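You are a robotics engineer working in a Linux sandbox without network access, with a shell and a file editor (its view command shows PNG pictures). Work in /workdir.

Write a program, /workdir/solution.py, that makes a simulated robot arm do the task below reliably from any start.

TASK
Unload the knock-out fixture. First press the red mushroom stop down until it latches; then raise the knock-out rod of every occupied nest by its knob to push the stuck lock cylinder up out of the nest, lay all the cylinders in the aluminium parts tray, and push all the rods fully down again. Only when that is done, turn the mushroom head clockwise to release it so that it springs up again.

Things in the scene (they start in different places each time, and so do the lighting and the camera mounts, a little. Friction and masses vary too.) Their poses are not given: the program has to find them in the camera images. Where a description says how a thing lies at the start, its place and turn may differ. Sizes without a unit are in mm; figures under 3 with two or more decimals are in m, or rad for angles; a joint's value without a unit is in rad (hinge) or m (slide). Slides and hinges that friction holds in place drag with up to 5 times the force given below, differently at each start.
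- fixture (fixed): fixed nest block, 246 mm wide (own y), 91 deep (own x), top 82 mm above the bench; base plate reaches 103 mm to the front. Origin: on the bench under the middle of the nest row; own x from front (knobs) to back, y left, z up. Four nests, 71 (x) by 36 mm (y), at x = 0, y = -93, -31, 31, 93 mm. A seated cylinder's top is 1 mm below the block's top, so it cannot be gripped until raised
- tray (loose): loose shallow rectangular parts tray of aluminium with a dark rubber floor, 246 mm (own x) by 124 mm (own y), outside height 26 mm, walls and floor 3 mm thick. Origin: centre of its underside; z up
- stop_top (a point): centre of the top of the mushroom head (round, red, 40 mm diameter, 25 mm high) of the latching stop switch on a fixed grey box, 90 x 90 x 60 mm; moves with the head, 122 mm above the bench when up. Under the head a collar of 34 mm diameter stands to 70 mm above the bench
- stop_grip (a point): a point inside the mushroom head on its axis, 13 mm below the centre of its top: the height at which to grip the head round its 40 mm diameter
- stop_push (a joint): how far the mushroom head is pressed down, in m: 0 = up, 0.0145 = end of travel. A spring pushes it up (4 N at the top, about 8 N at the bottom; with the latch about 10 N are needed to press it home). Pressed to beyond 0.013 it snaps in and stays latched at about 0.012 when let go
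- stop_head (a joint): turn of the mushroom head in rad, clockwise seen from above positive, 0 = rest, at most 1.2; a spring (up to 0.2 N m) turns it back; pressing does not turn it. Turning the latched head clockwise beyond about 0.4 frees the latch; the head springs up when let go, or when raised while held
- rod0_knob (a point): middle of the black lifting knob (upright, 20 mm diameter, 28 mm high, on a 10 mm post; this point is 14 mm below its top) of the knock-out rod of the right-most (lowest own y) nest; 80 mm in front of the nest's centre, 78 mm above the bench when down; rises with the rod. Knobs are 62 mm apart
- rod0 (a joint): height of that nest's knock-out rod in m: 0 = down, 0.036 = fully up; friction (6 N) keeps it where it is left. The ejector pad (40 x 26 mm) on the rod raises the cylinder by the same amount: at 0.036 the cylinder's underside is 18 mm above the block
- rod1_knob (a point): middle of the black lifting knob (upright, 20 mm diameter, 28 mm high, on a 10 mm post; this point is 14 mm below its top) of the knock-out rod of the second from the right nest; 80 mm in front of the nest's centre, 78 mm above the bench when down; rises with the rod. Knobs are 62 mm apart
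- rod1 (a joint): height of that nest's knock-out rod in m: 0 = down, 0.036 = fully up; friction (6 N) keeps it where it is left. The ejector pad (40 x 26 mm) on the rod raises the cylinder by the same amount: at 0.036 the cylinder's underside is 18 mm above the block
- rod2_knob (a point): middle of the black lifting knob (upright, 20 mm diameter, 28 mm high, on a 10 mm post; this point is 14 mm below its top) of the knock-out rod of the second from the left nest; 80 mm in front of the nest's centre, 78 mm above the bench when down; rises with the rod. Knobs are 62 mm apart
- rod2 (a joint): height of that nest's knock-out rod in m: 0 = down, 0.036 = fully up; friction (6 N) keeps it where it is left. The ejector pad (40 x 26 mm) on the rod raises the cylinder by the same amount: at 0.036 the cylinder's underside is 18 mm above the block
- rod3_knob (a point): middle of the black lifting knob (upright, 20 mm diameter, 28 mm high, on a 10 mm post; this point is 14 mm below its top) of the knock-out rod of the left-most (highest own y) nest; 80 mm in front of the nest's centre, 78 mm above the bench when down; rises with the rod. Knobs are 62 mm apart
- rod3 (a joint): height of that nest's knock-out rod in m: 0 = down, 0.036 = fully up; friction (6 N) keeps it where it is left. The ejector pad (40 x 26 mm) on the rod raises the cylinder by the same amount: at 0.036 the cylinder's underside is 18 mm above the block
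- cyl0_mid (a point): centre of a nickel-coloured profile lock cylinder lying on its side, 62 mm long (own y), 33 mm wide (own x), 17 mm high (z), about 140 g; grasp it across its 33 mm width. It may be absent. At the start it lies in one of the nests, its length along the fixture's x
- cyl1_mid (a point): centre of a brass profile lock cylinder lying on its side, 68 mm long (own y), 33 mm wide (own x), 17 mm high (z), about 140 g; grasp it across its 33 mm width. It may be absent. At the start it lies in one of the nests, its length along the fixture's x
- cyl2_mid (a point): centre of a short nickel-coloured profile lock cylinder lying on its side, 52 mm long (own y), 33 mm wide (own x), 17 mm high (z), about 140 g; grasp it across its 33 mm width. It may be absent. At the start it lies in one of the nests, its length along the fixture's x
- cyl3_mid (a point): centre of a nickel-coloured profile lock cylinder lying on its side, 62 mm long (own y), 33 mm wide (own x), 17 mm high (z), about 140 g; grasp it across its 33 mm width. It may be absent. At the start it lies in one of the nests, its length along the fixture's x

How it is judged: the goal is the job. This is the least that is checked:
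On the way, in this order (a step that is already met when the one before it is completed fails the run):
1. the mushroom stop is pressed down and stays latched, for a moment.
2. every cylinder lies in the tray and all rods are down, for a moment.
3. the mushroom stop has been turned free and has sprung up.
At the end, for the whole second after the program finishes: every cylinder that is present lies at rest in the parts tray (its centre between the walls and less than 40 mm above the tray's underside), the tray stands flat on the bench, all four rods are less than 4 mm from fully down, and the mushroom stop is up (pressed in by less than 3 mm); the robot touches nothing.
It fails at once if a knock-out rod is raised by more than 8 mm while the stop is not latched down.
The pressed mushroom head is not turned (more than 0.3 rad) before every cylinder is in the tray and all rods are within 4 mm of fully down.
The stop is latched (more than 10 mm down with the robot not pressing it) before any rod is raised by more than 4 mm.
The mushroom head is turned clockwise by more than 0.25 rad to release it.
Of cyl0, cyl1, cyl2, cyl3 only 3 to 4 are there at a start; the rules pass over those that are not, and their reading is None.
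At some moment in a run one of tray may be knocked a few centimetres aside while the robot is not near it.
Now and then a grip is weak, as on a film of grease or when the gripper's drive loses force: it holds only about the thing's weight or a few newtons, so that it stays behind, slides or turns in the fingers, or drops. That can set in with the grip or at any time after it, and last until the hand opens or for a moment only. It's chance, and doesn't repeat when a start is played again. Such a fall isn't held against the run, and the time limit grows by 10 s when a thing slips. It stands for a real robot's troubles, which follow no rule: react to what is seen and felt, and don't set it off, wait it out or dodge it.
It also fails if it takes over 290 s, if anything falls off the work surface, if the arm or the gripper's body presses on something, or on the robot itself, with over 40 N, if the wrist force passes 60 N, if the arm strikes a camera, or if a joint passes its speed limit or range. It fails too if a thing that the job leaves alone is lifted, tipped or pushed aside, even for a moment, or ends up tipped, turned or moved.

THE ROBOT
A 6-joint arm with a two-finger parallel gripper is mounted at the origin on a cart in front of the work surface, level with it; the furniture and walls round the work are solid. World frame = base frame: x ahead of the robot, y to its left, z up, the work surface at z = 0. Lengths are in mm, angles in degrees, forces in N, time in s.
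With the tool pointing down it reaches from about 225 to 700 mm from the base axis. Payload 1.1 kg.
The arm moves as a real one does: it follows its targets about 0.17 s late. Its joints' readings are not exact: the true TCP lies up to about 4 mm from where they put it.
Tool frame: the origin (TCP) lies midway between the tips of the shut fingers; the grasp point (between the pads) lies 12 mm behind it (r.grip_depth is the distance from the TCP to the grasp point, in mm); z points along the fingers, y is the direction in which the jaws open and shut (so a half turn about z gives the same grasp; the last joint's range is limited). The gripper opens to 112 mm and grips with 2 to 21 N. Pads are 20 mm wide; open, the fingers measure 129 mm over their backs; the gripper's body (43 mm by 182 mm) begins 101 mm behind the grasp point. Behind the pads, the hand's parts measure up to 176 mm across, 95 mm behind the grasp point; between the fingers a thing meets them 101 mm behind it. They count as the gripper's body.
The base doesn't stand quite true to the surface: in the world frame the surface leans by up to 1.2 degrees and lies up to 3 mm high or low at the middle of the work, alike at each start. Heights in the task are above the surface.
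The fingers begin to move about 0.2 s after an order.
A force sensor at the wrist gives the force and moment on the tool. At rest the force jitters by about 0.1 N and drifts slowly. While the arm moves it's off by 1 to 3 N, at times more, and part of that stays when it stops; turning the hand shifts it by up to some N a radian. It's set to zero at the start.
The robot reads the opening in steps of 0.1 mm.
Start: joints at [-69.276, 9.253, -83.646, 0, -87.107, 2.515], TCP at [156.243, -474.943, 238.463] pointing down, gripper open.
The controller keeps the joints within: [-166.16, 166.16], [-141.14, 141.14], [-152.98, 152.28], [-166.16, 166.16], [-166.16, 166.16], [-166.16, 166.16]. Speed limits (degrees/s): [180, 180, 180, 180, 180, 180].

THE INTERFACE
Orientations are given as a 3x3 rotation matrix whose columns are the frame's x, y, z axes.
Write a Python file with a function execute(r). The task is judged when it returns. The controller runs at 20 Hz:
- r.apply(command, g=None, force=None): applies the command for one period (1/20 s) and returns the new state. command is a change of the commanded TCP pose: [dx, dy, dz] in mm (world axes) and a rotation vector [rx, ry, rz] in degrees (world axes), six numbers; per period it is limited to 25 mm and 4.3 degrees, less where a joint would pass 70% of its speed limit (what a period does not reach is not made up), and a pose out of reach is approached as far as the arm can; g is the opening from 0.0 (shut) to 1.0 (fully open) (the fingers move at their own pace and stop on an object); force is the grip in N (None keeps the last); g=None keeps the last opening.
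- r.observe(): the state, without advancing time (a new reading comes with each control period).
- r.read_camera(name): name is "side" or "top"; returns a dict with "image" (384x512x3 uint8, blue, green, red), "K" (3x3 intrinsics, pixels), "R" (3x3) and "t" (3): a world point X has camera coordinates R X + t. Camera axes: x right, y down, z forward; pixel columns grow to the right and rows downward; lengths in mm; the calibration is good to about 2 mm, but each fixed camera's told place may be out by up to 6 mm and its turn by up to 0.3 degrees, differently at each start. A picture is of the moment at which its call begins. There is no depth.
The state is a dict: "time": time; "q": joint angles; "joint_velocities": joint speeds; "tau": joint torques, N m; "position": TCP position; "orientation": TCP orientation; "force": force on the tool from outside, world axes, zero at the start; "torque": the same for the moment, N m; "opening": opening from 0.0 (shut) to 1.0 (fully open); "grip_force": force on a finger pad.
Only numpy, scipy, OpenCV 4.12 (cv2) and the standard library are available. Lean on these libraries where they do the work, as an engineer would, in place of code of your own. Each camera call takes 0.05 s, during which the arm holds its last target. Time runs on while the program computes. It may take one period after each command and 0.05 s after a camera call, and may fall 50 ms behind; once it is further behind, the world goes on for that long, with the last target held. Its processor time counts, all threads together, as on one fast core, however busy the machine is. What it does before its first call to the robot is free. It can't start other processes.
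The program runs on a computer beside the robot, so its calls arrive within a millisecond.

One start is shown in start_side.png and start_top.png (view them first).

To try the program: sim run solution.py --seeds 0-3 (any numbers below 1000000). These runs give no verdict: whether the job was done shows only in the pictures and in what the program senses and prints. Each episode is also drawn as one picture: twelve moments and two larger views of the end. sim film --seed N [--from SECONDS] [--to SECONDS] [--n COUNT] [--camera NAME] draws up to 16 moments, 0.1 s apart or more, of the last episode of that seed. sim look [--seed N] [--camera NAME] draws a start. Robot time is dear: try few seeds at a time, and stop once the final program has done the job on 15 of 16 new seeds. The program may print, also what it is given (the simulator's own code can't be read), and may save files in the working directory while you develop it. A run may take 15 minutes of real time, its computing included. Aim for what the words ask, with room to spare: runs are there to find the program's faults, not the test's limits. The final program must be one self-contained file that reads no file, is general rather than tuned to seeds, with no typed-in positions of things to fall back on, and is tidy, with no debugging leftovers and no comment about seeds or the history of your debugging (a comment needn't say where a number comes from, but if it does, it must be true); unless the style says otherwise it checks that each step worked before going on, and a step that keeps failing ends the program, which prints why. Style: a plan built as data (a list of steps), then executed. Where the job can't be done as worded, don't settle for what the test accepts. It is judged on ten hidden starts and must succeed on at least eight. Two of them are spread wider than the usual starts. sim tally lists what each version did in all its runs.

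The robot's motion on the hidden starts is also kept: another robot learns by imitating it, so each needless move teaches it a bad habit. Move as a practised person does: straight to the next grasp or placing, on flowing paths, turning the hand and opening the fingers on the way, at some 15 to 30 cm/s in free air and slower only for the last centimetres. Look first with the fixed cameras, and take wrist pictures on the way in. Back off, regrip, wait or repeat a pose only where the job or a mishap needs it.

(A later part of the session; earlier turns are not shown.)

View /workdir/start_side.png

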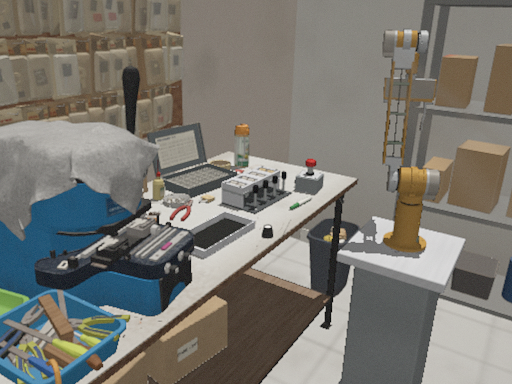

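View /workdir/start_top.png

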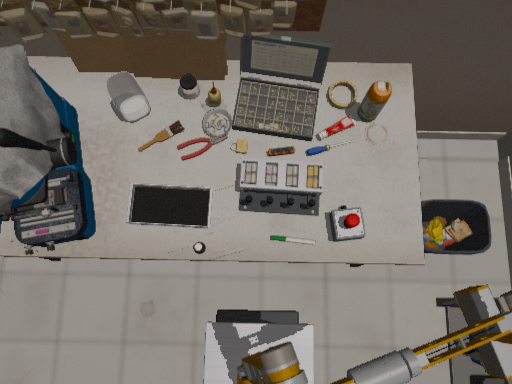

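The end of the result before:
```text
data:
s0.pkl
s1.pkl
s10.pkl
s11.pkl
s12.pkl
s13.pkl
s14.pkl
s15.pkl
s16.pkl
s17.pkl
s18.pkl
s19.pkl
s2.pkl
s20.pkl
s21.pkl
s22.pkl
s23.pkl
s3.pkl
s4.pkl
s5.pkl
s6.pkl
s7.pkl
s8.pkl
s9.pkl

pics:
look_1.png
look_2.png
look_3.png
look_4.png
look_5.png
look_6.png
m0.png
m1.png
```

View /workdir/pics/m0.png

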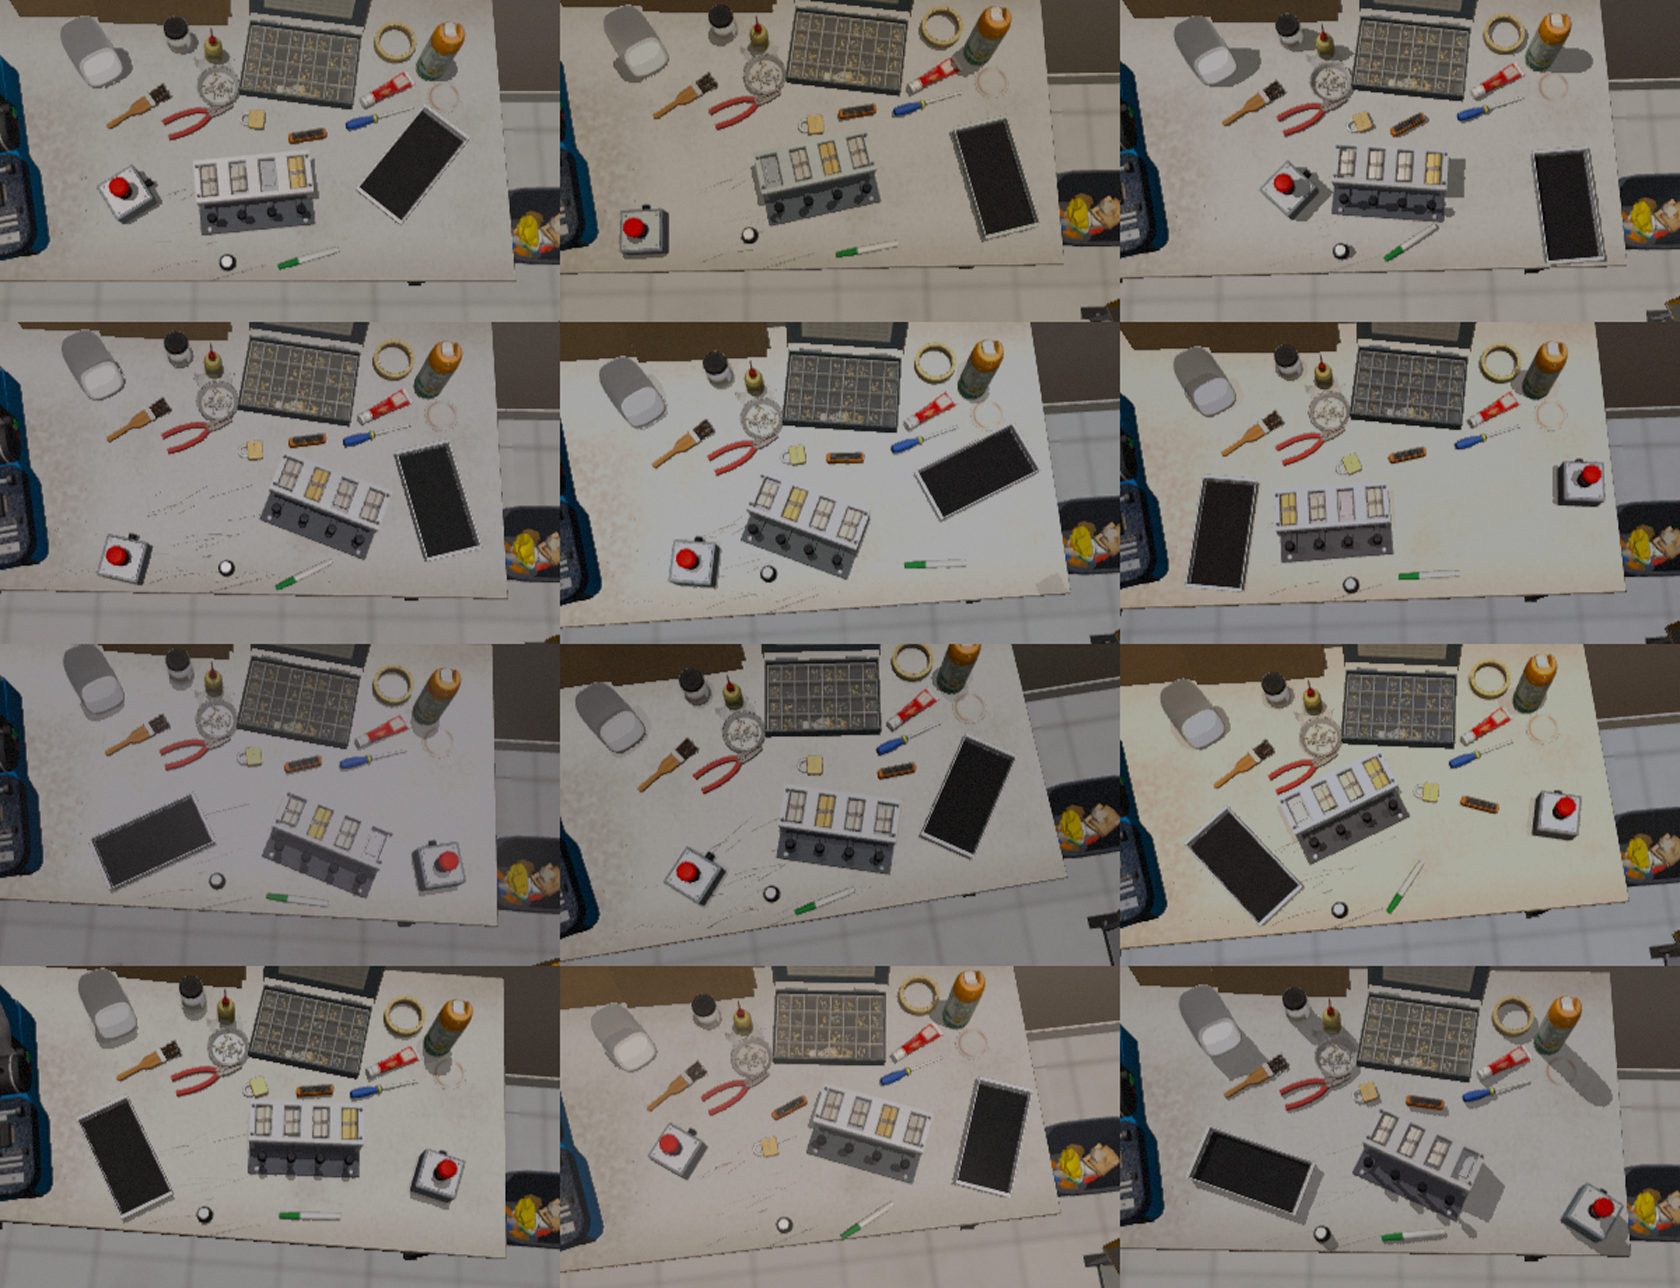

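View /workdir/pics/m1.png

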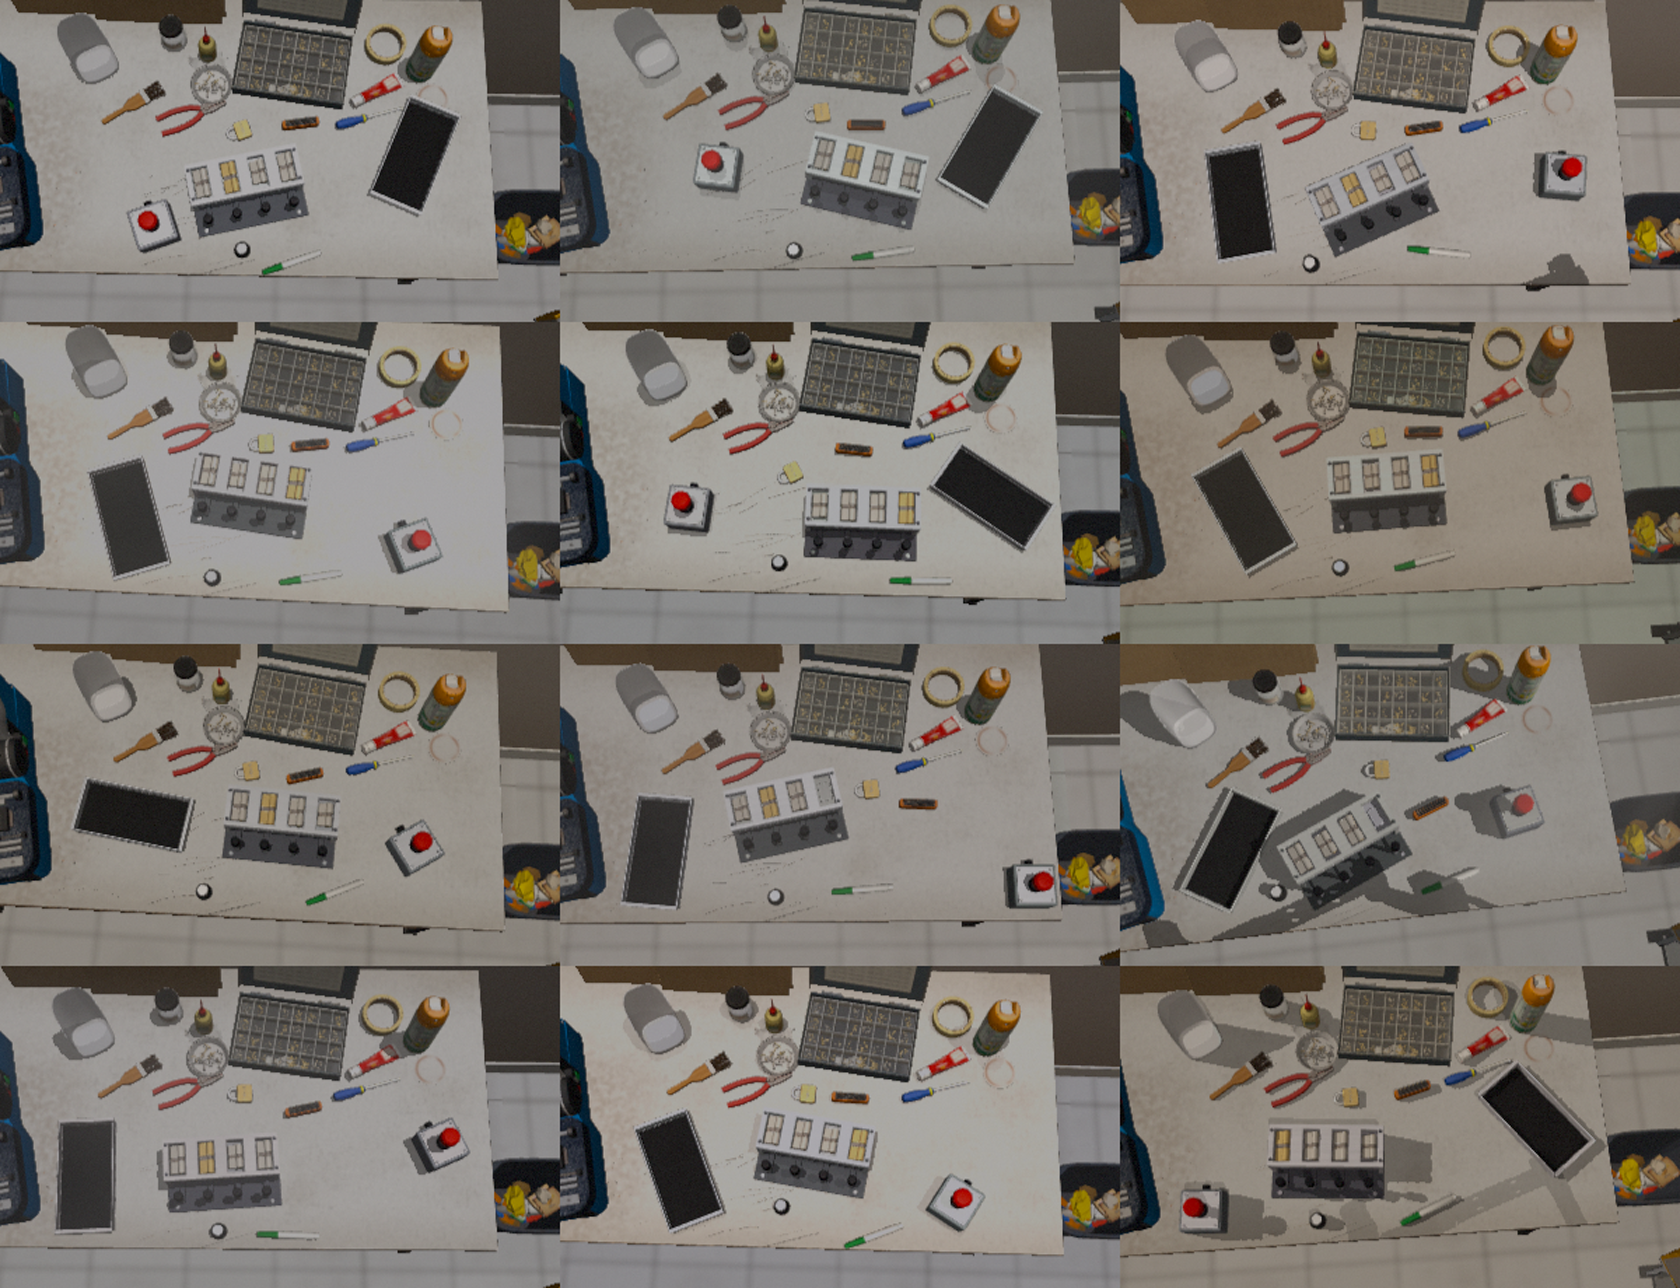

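```bash
cd /workdir; cat > dev/zoom.py <<'E'
import pickle,cv2,numpy as np
L=lambda s:pickle.load(open(f'data/s{s}.pkl','rb'))
rows=[]
for s,(u,v),(a,b) in [(0,(243,193),(241,208)),(1,(243,188),(241,200)),(20,(218,210),(225,215))]:
    d=L(s)
    t=d['top']['image'][v-45:v+45,u-60:u+60]; sd=d['side']['image'][b-45:b+45,a-60:a+60]
    rows.append(np.hstack([t,sd]))
cv2.imwrite('pics/z.png',cv2.resize(np.vstack(rows),None,fx=6,fy=6,interpolation=cv2.INTER_CUBIC))
d=L(0);print(np.std(d['top']['image'].astype(float)-d['top2']['image'])/1.414, d['top']['K'],d['side']['K'])
E
python3 dev/zoom.py
```

View /workdir/pics/z.png

```text
1.3879113938831693 [[453.36564931   0.         253.37717721]
 [  0.         453.36564931 191.81419227]
 [  0.           0.           1.        ]] [[460.63162031   0.         253.91619405]
 [  0.         460.63162031 183.10134912]
 [  0.           0.           1.        ]]
```

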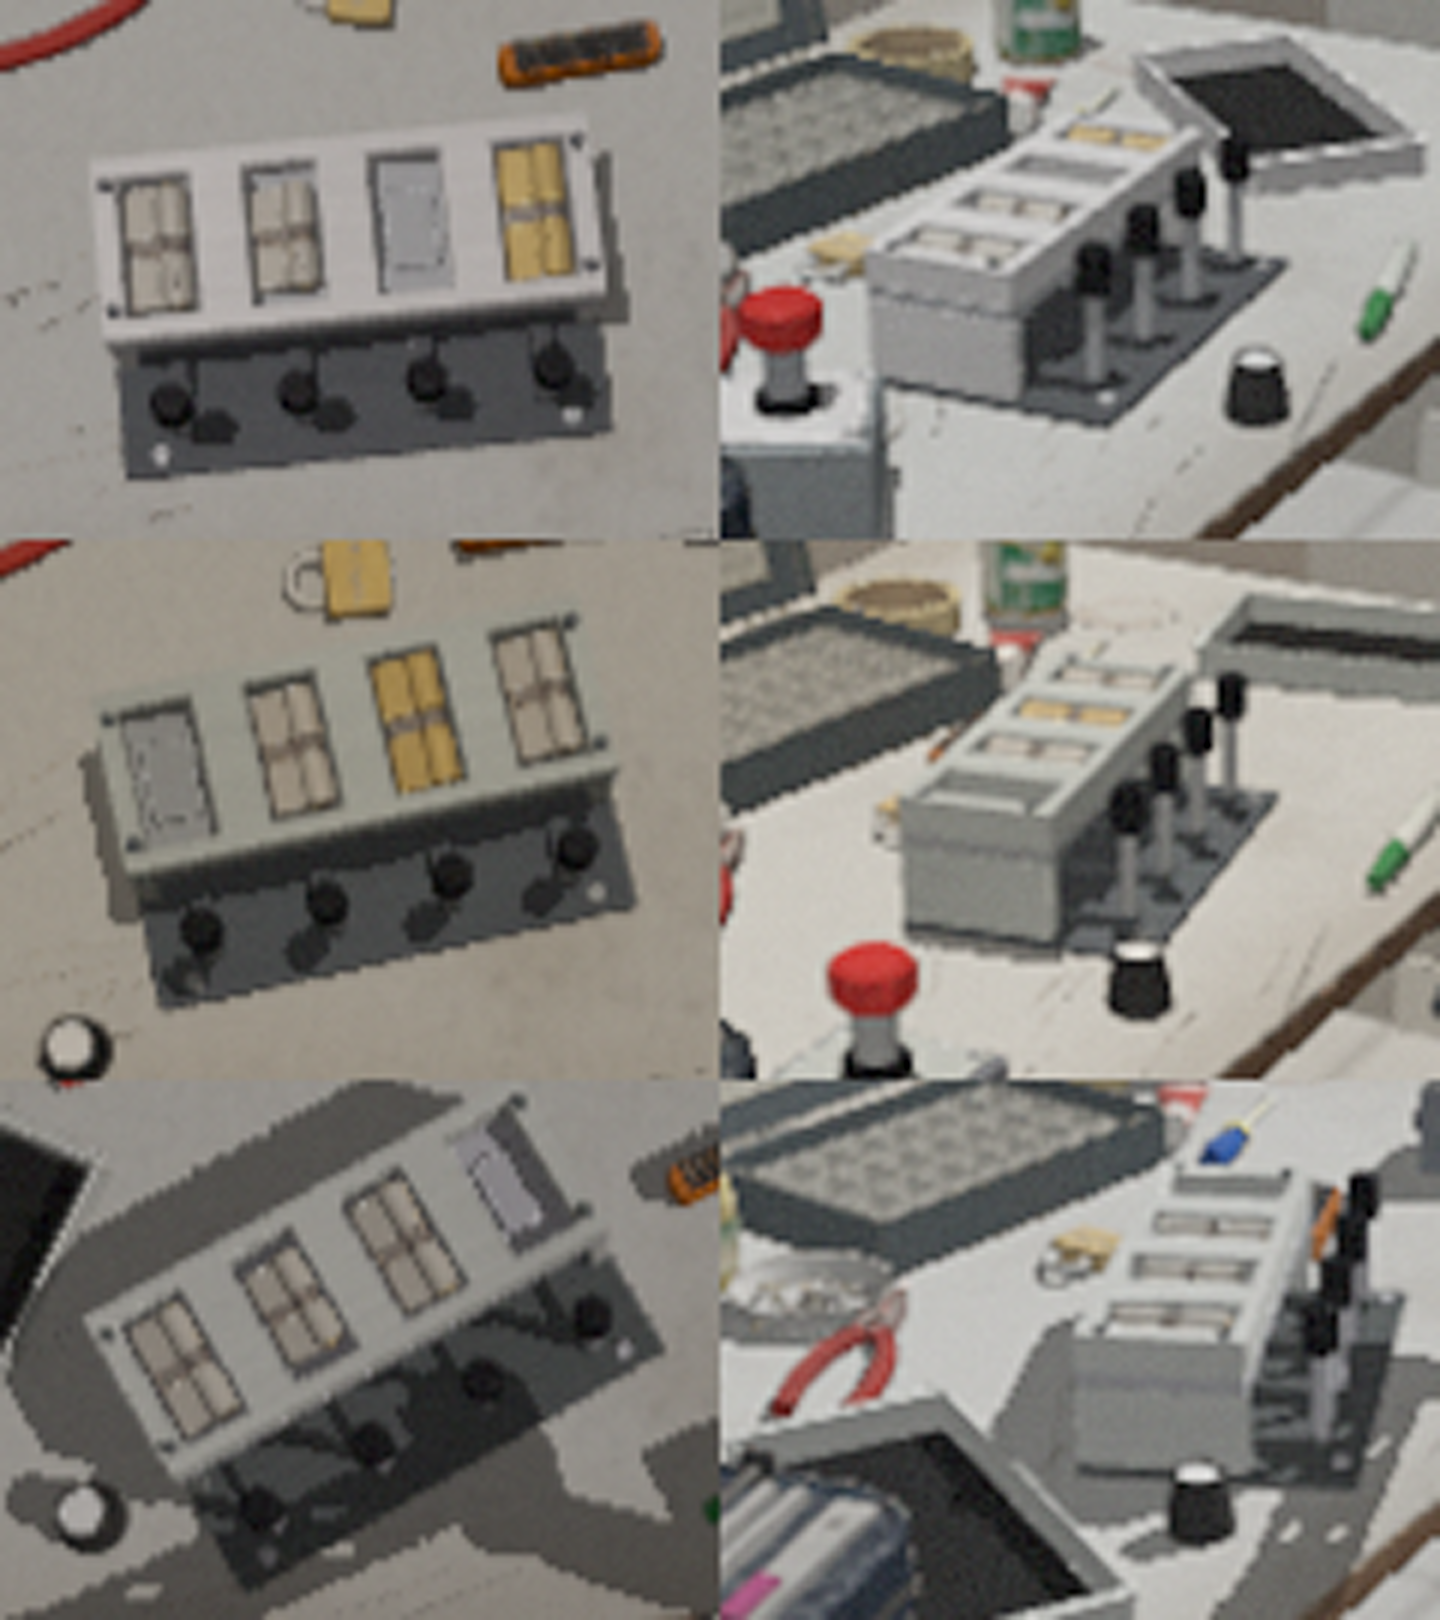

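```bash
cd /workdir; cat > dev/per.py <<'E'
import numpy as np, cv2, pickle, time
from scipy import optimize, ndimage
L=lambda s:pickle.load(open(f'/workdir/data/s{s}.pkl','rb'))
def project(c,X):
    p=(np.asarray(X,float)@c['R'].T+c['t'])@c['K'].T
    return p[...,:2]/p[...,2:]
def back(c,uv,z):
    o=-c['R'].T@c['t']; d=c['R'].T@np.linalg.solve(c['K'],[uv[0],uv[1],1.])
    return o+d*(z-o[2])/d[2]
def place(pose,P):
    c,s=np.cos(pose[2]),np.sin(pose[2]); P=np.asarray(P,float)
    return P@np.array([[c,s,0],[-s,c,0],[0,0,1]])+[pose[0],pose[1],0]
def sample(img,uv):
    uv=uv.astype(np.float32)
    if uv.ndim==2: return cv2.remap(img,uv[None],None,cv2.INTER_LINEAR,borderMode=cv2.BORDER_REPLICATE)[0]
    return cv2.remap(img,uv,None,cv2.INTER_LINEAR,borderMode=cv2.BORDER_REPLICATE)
def grid(xs,ys,z):
    X,Y=np.meshgrid(xs,ys,indexing='ij'); return np.dstack([X,Y,np.full(X.shape,float(z))])
NY=np.array([-93,-31,31,93.])
def loggray(c): return np.log(cv2.cvtColor(c['image'],cv2.COLOR_BGR2GRAY).astype(np.float32)+8)
def coarse(c):
    g=loggray(c); st=3
    xs=np.arange(150,800,st); ys=np.arange(-550,550,st)
    im=sample(g,project(c,grid(xs,ys,85)))
    best=(-1,)
    h=np.arange(-45,46)*st
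    G=grid(h,h,0)
    for a in np.radians(np.arange(-90,91,4)):
        P=place((0,0,-a),G); x,y=P[...,0]-20,P[...,1]
        dy=np.abs(y[...,None]-NY).min(-1)
        T=np.zeros(x.shape,np.float32)
        blk=(abs(x)<44)&(abs(y)<121); pl=(x<-55)&(x>-100)&(abs(y)<110)
        T[blk]=1; T[blk&(dy<19)&(abs(x)<36)]=.8; T[pl]=0; T[np.hypot(x+80,dy)<10]=-.8
        m=blk|pl
        T=np.where(m,T-T[m].mean(),0).astype(np.float32); m=m.astype(np.float32)
        num=cv2.matchTemplate(im,T,cv2.TM_CCORR); s1=cv2.matchTemplate(im,m,cv2.TM_CCORR); s2=cv2.matchTemplate(im*im,m,cv2.TM_CCORR)
        sc=num/np.sqrt((np.maximum(s2-s1**2/m.sum(),0)+.01*m.sum())*(T**2).sum())
        i,j=np.unravel_index(sc.argmax(),sc.shape)
        if sc[i,j]>best[0]: best=(sc[i,j],xs[i+45]+20*np.cos(a),ys[j+45]+20*np.sin(a),a)
    return best
def rect(x0,x1,y0,y1,z,n=3):
    xs=np.arange(x0,x1+.1,(x1-x0)/round((x1-x0)/n)); ys=np.arange(y0,y1+.1,(y1-y0)/round((y1-y0)/n))
    return np.array([(x,y,z) for x in xs for y in (y0,y1)]+[(x,y,z) for y in ys for x in (x0,x1)])
def fine(c,p0):
    g=loggray(c); ridge=cv2.GaussianBlur(g,(0,0),.7)-cv2.GaussianBlur(g,(0,0),2)
    P=np.vstack([rect(-34.5,34.5,y-17.5,y+17.5,82) for y in NY])
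    f=lambda p:sample(ridge,project(c,place((p[0],p[1],p[2]/100),P))).mean()
    cand=[(p0[0]+a,p0[1]+b,p0[2]*100+t) for a in range(-6,7,2) for b in range(-6,7,2) for t in range(-6,7,2)]
    q=np.array(min(cand,key=f))
    r=optimize.minimize(f,q,method='Nelder-Mead',options=dict(initial_simplex=np.vstack([q,q+np.eye(3)]),xatol=.05,fatol=1e-4))
    return np.array([r.x[0],r.x[1],r.x[2]/100]),r.fun
if __name__=='__main__':
    acc={82:[],92:[],6:[]}
    for s in range(24):
        c=L(s)['top']; t=time.time(); b=coarse(c); p,f=fine(c,b[1:]); print(s,np.round(b,2),p.round(2),round(f,3),round(time.time()-t,2))
        for z in acc: acc[z].append(sample(c['image'],project(c,place(p,grid(np.arange(70,-130,-.5),np.arange(150,-150,-.5),z)))))
    cv2.imwrite('pics/z.png',np.vstack([np.hstack([np.mean(acc[z],0) for z in acc])]))
    cv2.imwrite('pics/z2.png',cv2.resize(np.vstack([np.hstack(acc[82][i*4:i*4+4]) for i in range(6)]),None,fx=.6,fy=.6))
E
python3 dev/per.py
```

View /workdir/pics/z.png

View /workdir/pics/z2.png

```text
0 [9.1000e-01 5.4489e+02 6.4090e+01 1.0000e-01] [5.4667e+02 6.5120e+01 9.0000e-02] -0.089 0.18
1 [8.900e-01 5.447e+02 4.147e+01 1.700e-01] [5.4456e+02 4.3510e+01 2.1000e-01] -0.105 0.16
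2 [   0.92  459.   -251.      1.57] [ 462.98 -233.49    1.57] -0.001 0.16
3 [ 8.8000e-01  5.4654e+02 -1.1049e+02 -3.8000e-01] [ 5.4923e+02 -1.1160e+02 -3.6000e-01] -0.095 0.17
4 [ 9.1000e-01  6.7854e+02 -2.6951e+02  3.8000e-01] [ 6.925e+02 -2.533e+02  3.300e-01] -0.028 0.17
5 [9.0000e-01 5.2399e+02 1.3770e+02 3.0000e-02] [5.2544e+02 1.3825e+02 4.0000e-02] -0.095 0.19
6 [9.1000e-01 5.5432e+02 3.0900e+02 5.2000e-01] [5.6182e+02 3.1364e+02 4.0000e-01] -0.002 0.17
7 [   0.91  586.6  -215.04    1.01] [ 581.69 -206.97    0.97] -0.008 0.18
8 [9.0000e-01 6.1254e+02 1.1149e+02 3.8000e-01] [6.1418e+02 1.1136e+02 3.8000e-01] -0.08 0.18
9 [  0.93 541.6  249.04  -1.01] [537.64 241.79  -1.02] 0.0 0.2
10 [   0.91  540.84 -255.21    1.22] [ 539.98 -240.9     1.26] -0.013 0.16
11 [ 9.2000e-01  5.7702e+02  2.7782e+02 -3.1000e-01] [ 5.909e+02  2.596e+02 -2.500e-01] -0.009 0.16
12 [   0.9   632.13 -204.73    1.15] [ 631.75 -199.58    1.15] -0.01 0.16
13 [   0.9   631.6  -224.04    1.01] [ 643.94 -214.34    1.13] -0.011 0.16
14 [  0.92 511.16 231.44  -1.36] [519.32 227.45  -1.39] -0.01 0.16
15 [  0.87 510.84 223.21  -1.22] [515.56 210.29  -1.25] -0.012 0.16
16 [ 9.3000e-01  6.2558e+02 -3.8718e+02 -5.9000e-01] [ 6.2801e+02 -4.0283e+02 -5.8000e-01] -0.001 0.16
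17 [  0.9  552.39 233.34  -1.08] [549.28 212.44  -1.12] -0.011 0.16
18 [ 9.1000e-01  5.5699e+02  7.3000e+00 -3.0000e-02] [ 5.5756e+02  6.7900e+00 -6.0000e-02] -0.09 0.16
19 [9.0000e-01 5.8941e+02 1.2084e+02 2.4000e-01] [5.9023e+02 1.2039e+02 2.2000e-01] -0.072 0.16
20 [9.0000e-01 5.0754e+02 1.0549e+02 3.8000e-01] [5.0978e+02 1.0598e+02 4.2000e-01] -0.071 0.16
21 [  0.91 490.4  291.05  -1.5 ] [485.15 276.18  -1.52] -0.009 0.16
22 [  0.93 524.13 238.73  -1.15] [532.32 233.67  -1.15] -0.002 0.16
23 [   0.92  620.76 -404.18   -0.94] [ 621.46 -406.28   -0.93] -0.017 0.16
[ WARN:0@5.416] global loadsave.cpp:1063 imwrite_ Unsupported depth image for selected encoder is fallbacked to CV_8U.
```

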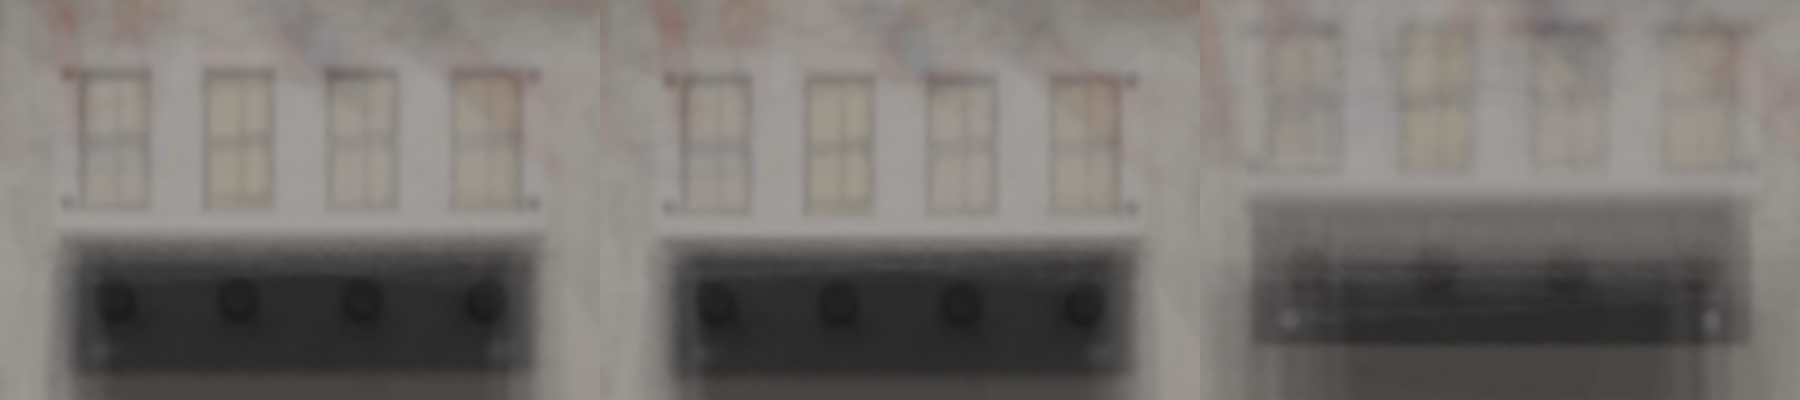

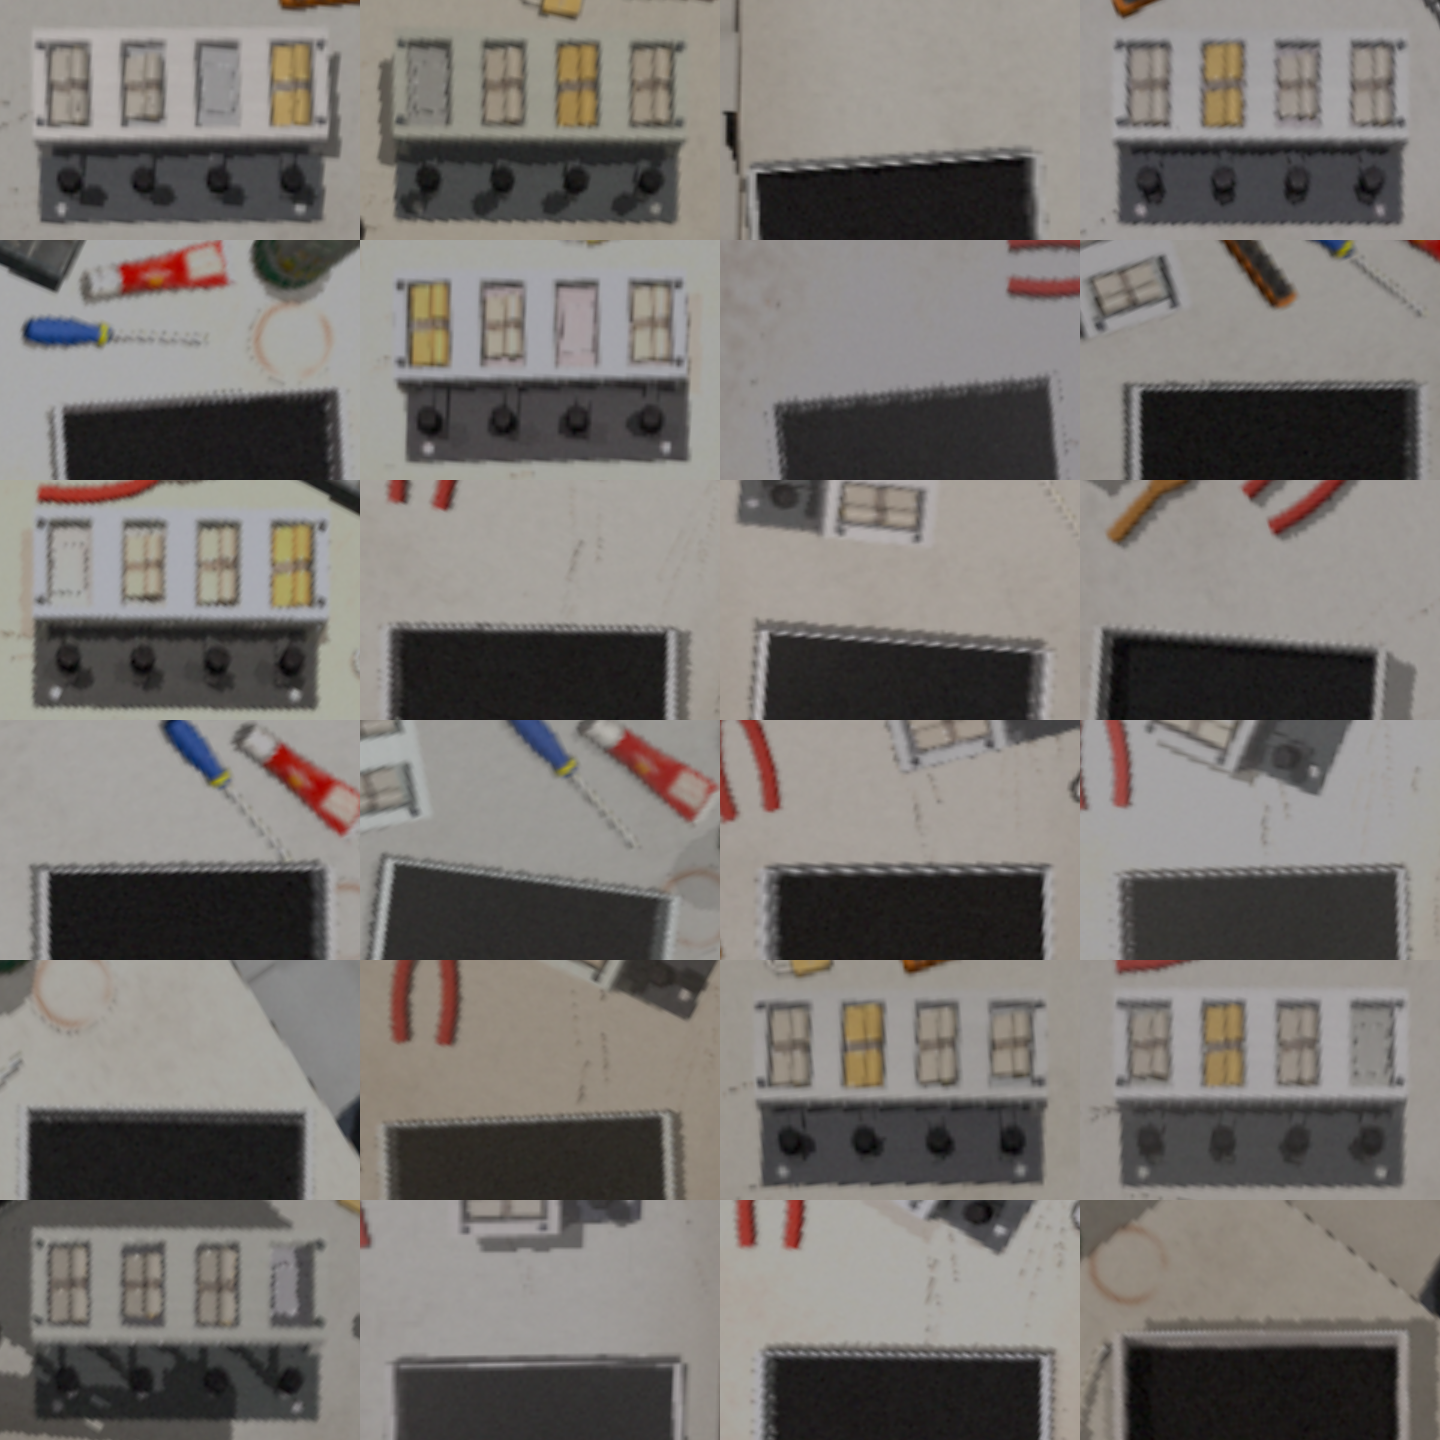

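```bash
cd /workdir; cat > dev/per2.py <<'E'
import sys; sys.path.insert(0,'/workdir/dev')
from per import *
def ridge(c):
    g=loggray(c); return cv2.GaussianBlur(g,(0,0),.7)-cv2.GaussianBlur(g,(0,0),2)
OUT=np.vstack([rect(-34.5,34.5,y-17.5,y+17.5,82) for y in NY])
def coarse2(c):
    st=3; xs=np.arange(150,850,st); ys=np.arange(-600,600,st)
    uv=project(c,grid(xs,ys,82)); im=sample(loggray(c),uv); rd=np.clip(sample(ridge(c),uv),-.1,.1)
    h=np.arange(-48,49)*st; G=grid(h,h,0); best=(-1,)
    for a in np.radians(np.arange(-90,91,3)):
        P=place((0,0,-a),G); x,y=P[...,0],P[...,1]
        dy=np.abs(y[...,None]-NY).min(-1)
        blk=(abs(x)<44)&(abs(y)<121); pl=(x<-58)&(x>-100)&(abs(y)<105)
        T=np.exp(-np.maximum(abs(x)-34.5,dy-17.5)**2/12)
        T=np.where(blk,T[blk].mean()-T,0).astype(np.float32)
        S=(blk/blk.sum()-pl/pl.sum()).astype(np.float32)
        sc=cv2.matchTemplate(rd,T/abs(T).sum(),cv2.TM_CCORR)*np.clip(cv2.matchTemplate(im,S,cv2.TM_CCORR),0,.5)
        i,j=np.unravel_index(sc.argmax(),sc.shape)
        if sc[i,j]>best[0]: best=(sc[i,j],xs[i+48],ys[j+48],a)
    return best
def cams(c,p):
    g=loggray(c); out=[]
    xs=np.arange(-22,22.1,.5)
    for y in NY:
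        prof=np.median(sample(g,project(c,place(p,grid(xs,y+np.arange(-12,13),80)))),1)
        d=np.minimum(prof[:-28],prof[28:])-prof[14:-14]
        d=ndimage.gaussian_filter1d(d,2)
        out.append((d.max(),xs[14:-14][d.argmax()]))
    return np.array(out)
def redness(c):
    b,g,r=cv2.split(c['image'].astype(np.float32)); return (r-np.maximum(g,b))/(r+20)
def stop(c):
    m=(redness(c)>.35).astype(np.uint8)
    n,lab,st,cen=cv2.connectedComponentsWithStats(m); out=[]
    for i in range(1,n):
        if st[i,4]<40: continue
        X=back(c,cen[i],110); 
        a=np.radians(np.arange(0,360,10)); rim=np.array([X+[20*np.cos(t),20*np.sin(t),z] for t in a for z in (-10,10)])
        hull=cv2.convexHull(project(c,rim).astype(np.float32)); mm=np.zeros_like(m); cv2.fillConvexPoly(mm,np.round(hull*16).astype(np.int32),1,shift=4)
        b=lab==i; out.append(((b&(mm>0)).sum()/(b|(mm>0)).sum(),X,cen[i],st[i,4]))
    return sorted(out,key=lambda o:-o[0])
if __name__=='__main__':
    np.set_printoptions(precision=2,suppress=True,linewidth=200)
    acc={82:[],92:[],6:[]}
    for s in range(24):
        d=L(s);c=d['top']; t=time.time(); b=coarse2(c); p,f=fine(c,b[1:]); S=stop(c)
        print(s,round(b[0]*100,2),p,(p-b[1:])*[1,1,57],round(f,3),round(time.time()-t,2),cams(c,p).T.ravel(),S[0][1],np.array([x[0] for x in S[:2]]))
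        for z in acc: acc[z].append(sample(c['image'],project(c,place(p,grid(np.arange(70,-130,-.5),np.arange(150,-150,-.5),z)))))
    cv2.imwrite('pics/z.png',np.vstack([np.hstack([np.mean(acc[z],0) for z in acc])]).astype(np.uint8))
    cv2.imwrite('pics/z2.png',cv2.resize(np.vstack([np.hstack(acc[82][i*4:i*4+4]) for i in range(6)]),None,fx=.6,fy=.6))
E
python3 dev/per2.py
```

View /workdir/pics/z.png

View /workdir/pics/z2.png

```text
0 2.1 [546.99  65.02   0.09] [ 0.99 -0.98 -0.69] -0.089 0.18 [ 0.16  0.    0.2   0.22 -0.5   1.5  -1.   -0.5 ] [516.86 338.03 110.  ] [0.82 0.47]
1 2.14 [544.37  43.55   0.21] [-1.63 -1.45 -0.06] -0.105 0.17 [ 0.22  0.16  0.21  0.    0.5   0.5   0.5  -2.5 ] [406.49 406.15 110.  ] [0.85 0.48]
2 2.64 [555.4   16.18  -0.1 ] [ 0.4  -1.82  0.39] -0.131 0.17 [ 0.15  0.2   0.2   0.18 -1.5   1.5  -0.5   0.  ] [513.92 239.56 110.  ] [0.82 0.45]
3 2.23 [ 549.23 -111.68   -0.36] [ 0.23 -0.68  0.6 ] -0.095 0.17 [ 0.18  0.25  0.14  0.21  0.5  -0.5  -0.5   0.  ] [394.83 327.66 110.  ] [0.81 0.47]
4 2.1 [528.68  51.99  -0.42] [-2.32  0.99 -0.2 ] -0.095 0.17 [ 0.18  0.19  0.16  0.24 -0.5   0.5   1.5  -0.5 ] [437.32 301.69 110.  ] [0.8  0.45]
5 2.13 [525.43 138.16   0.04] [ 0.43  0.16 -0.68] -0.095 0.17 [ 0.19  0.    0.21  0.12  1.5  -7.5   0.    2.  ] [ 566.82 -413.82  110.  ] [0.79 0.47]
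6 1.72 [ 513.07 -126.77   -0.34] [ 0.07 -0.77 -1.29] -0.072 0.17 [ 0.01  0.16  0.1   0.21 15.    0.5   0.    0.5 ] [ 451.26 -364.99  110.  ] [0.74 0.44]
7 2.44 [536.46 -31.27  -0.31] [-0.54 -1.27  0.19] -0.122 0.17 [ 0.24  0.2   0.18  0.2   0.    1.   -2.   -1.  ] [458.37 292.08 110.  ] [0.85 0.46]
8 2.0 [614.21 111.27   0.38] [-0.79  0.27  0.69] -0.08 0.17 [ 0.1   0.18  0.19  0.02 -1.    0.5   0.   15.  ] [ 526.6 -363.7  110. ] [0.82 0.47]
9 2.23 [590.42 -40.74   0.04] [-0.58  1.26 -0.73] -0.107 0.16 [ 0.13  0.24  0.21  0.16  0.    0.5  -0.5   0.5 ] [ 501.61 -336.53  110.  ] [0.78 0.46]
10 2.14 [ 575.97 -104.94   -0.4 ] [-0.03  0.06  0.83] -0.081 0.16 [ 0.17  0.17  0.22  0.21  0.   -0.5   0.   -1.  ] [561.49 330.92 110.  ] [0.74 0.47]
11 2.15 [535.76 -52.95  -0.42] [-1.24  1.05 -0.28] -0.091 0.17 [ 0.07  0.23  0.22  0.22 -8.    0.    0.    0.  ] [ 408.82 -410.05  110.  ] [0.79 0.44]
12 1.82 [539.61  67.67   0.22] [-0.39 -1.33  0.37] -0.076 0.17 [0.19 0.25 0.18 0.2  0.   1.   0.   0.5 ] [430.04 261.63 110.  ] [0.8  0.45]
13 2.15 [544.48 -54.    -0.26] [-1.52  0.    0.13] -0.087 0.17 [ 0.2   0.2   0.16  0.2  -0.5  -1.5   0.    0.  ] [553.36 269.07 110.  ] [0.78 0.43]
14 2.17 [531.37  71.23   0.43] [ 0.37 -0.77  0.36] -0.089 0.17 [ 0.21  0.27  0.14  0.2   0.5   0.5   1.   -1.  ] [ 559.09 -351.64  110.  ] [0.84 0.44]
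15 2.24 [577.92  65.76  -0.1 ] [-1.08 -0.24  0.45] -0.09 0.16 [ 0.11  0.17  0.21  0.14  1.5  -1.    0.5   1.5 ] [ 455.97 -283.68  110.  ] [0.72 0.44]
16 2.22 [507.95 -52.46  -0.01] [ 0.95  1.54 -0.52] -0.117 0.17 [ 0.15  0.19  0.23  0.25  0.5  -1.5  -1.5   0.5 ] [502.06 328.95 110.  ] [0.79 0.48]
17 2.14 [567.59  27.09   0.03] [ 0.59  0.09 -1.01] -0.09 0.16 [ 0.15  0.2   0.22  0.18  0.5  -0.5  -1.    0.  ] [ 502.1  -368.28  110.  ] [0.76 0.44]
18 2.17 [557.43   6.88  -0.06] [-0.57  0.88 -0.35] -0.09 0.16 [ 0.2   0.22  0.22  0.2   1.5   1.    0.   -0.5 ] [ 497.11 -285.94  110.  ] [0.82 0.49]
19 1.89 [590.17 120.28   0.22] [-0.83  0.28  0.64] -0.072 0.17 [ 0.02  0.19  0.16  0.22 15.    0.5  -0.5   0.  ] [ 403.3  -416.86  110.  ] [0.82 0.47]
20 1.95 [509.71 105.9    0.42] [-0.29  0.9   0.22] -0.071 0.17 [ 0.03  0.2   0.25  0.22 15.   -1.5   0.5   1.  ] [ 527.68 -289.81  110.  ] [0.63 0.44]
21 2.48 [525.01 113.66   0.07] [ 0.01 -0.34  0.89] -0.11 0.16 [ 0.2   0.22  0.13  0.17  0.   -1.    0.    0.  ] [ 563.29 -371.7   110.  ] [0.81 0.47]
22 2.45 [562.32  48.67  -0.16] [-1.68  0.67  0.04] -0.11 0.16 [ 0.13  0.23  0.18  0.16 -0.5  -1.    0.    0.  ] [ 431.86 -257.76  110.  ] [0.83 0.48]
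23 2.43 [534.24 160.16  -0.09] [0.24 1.16 0.89] -0.126 0.16 [  0.02   0.01   0.01   0.01 -13.   -12.5  -15.   -13.  ] [412.68 401.7  110.  ] [0.8  0.47]
```

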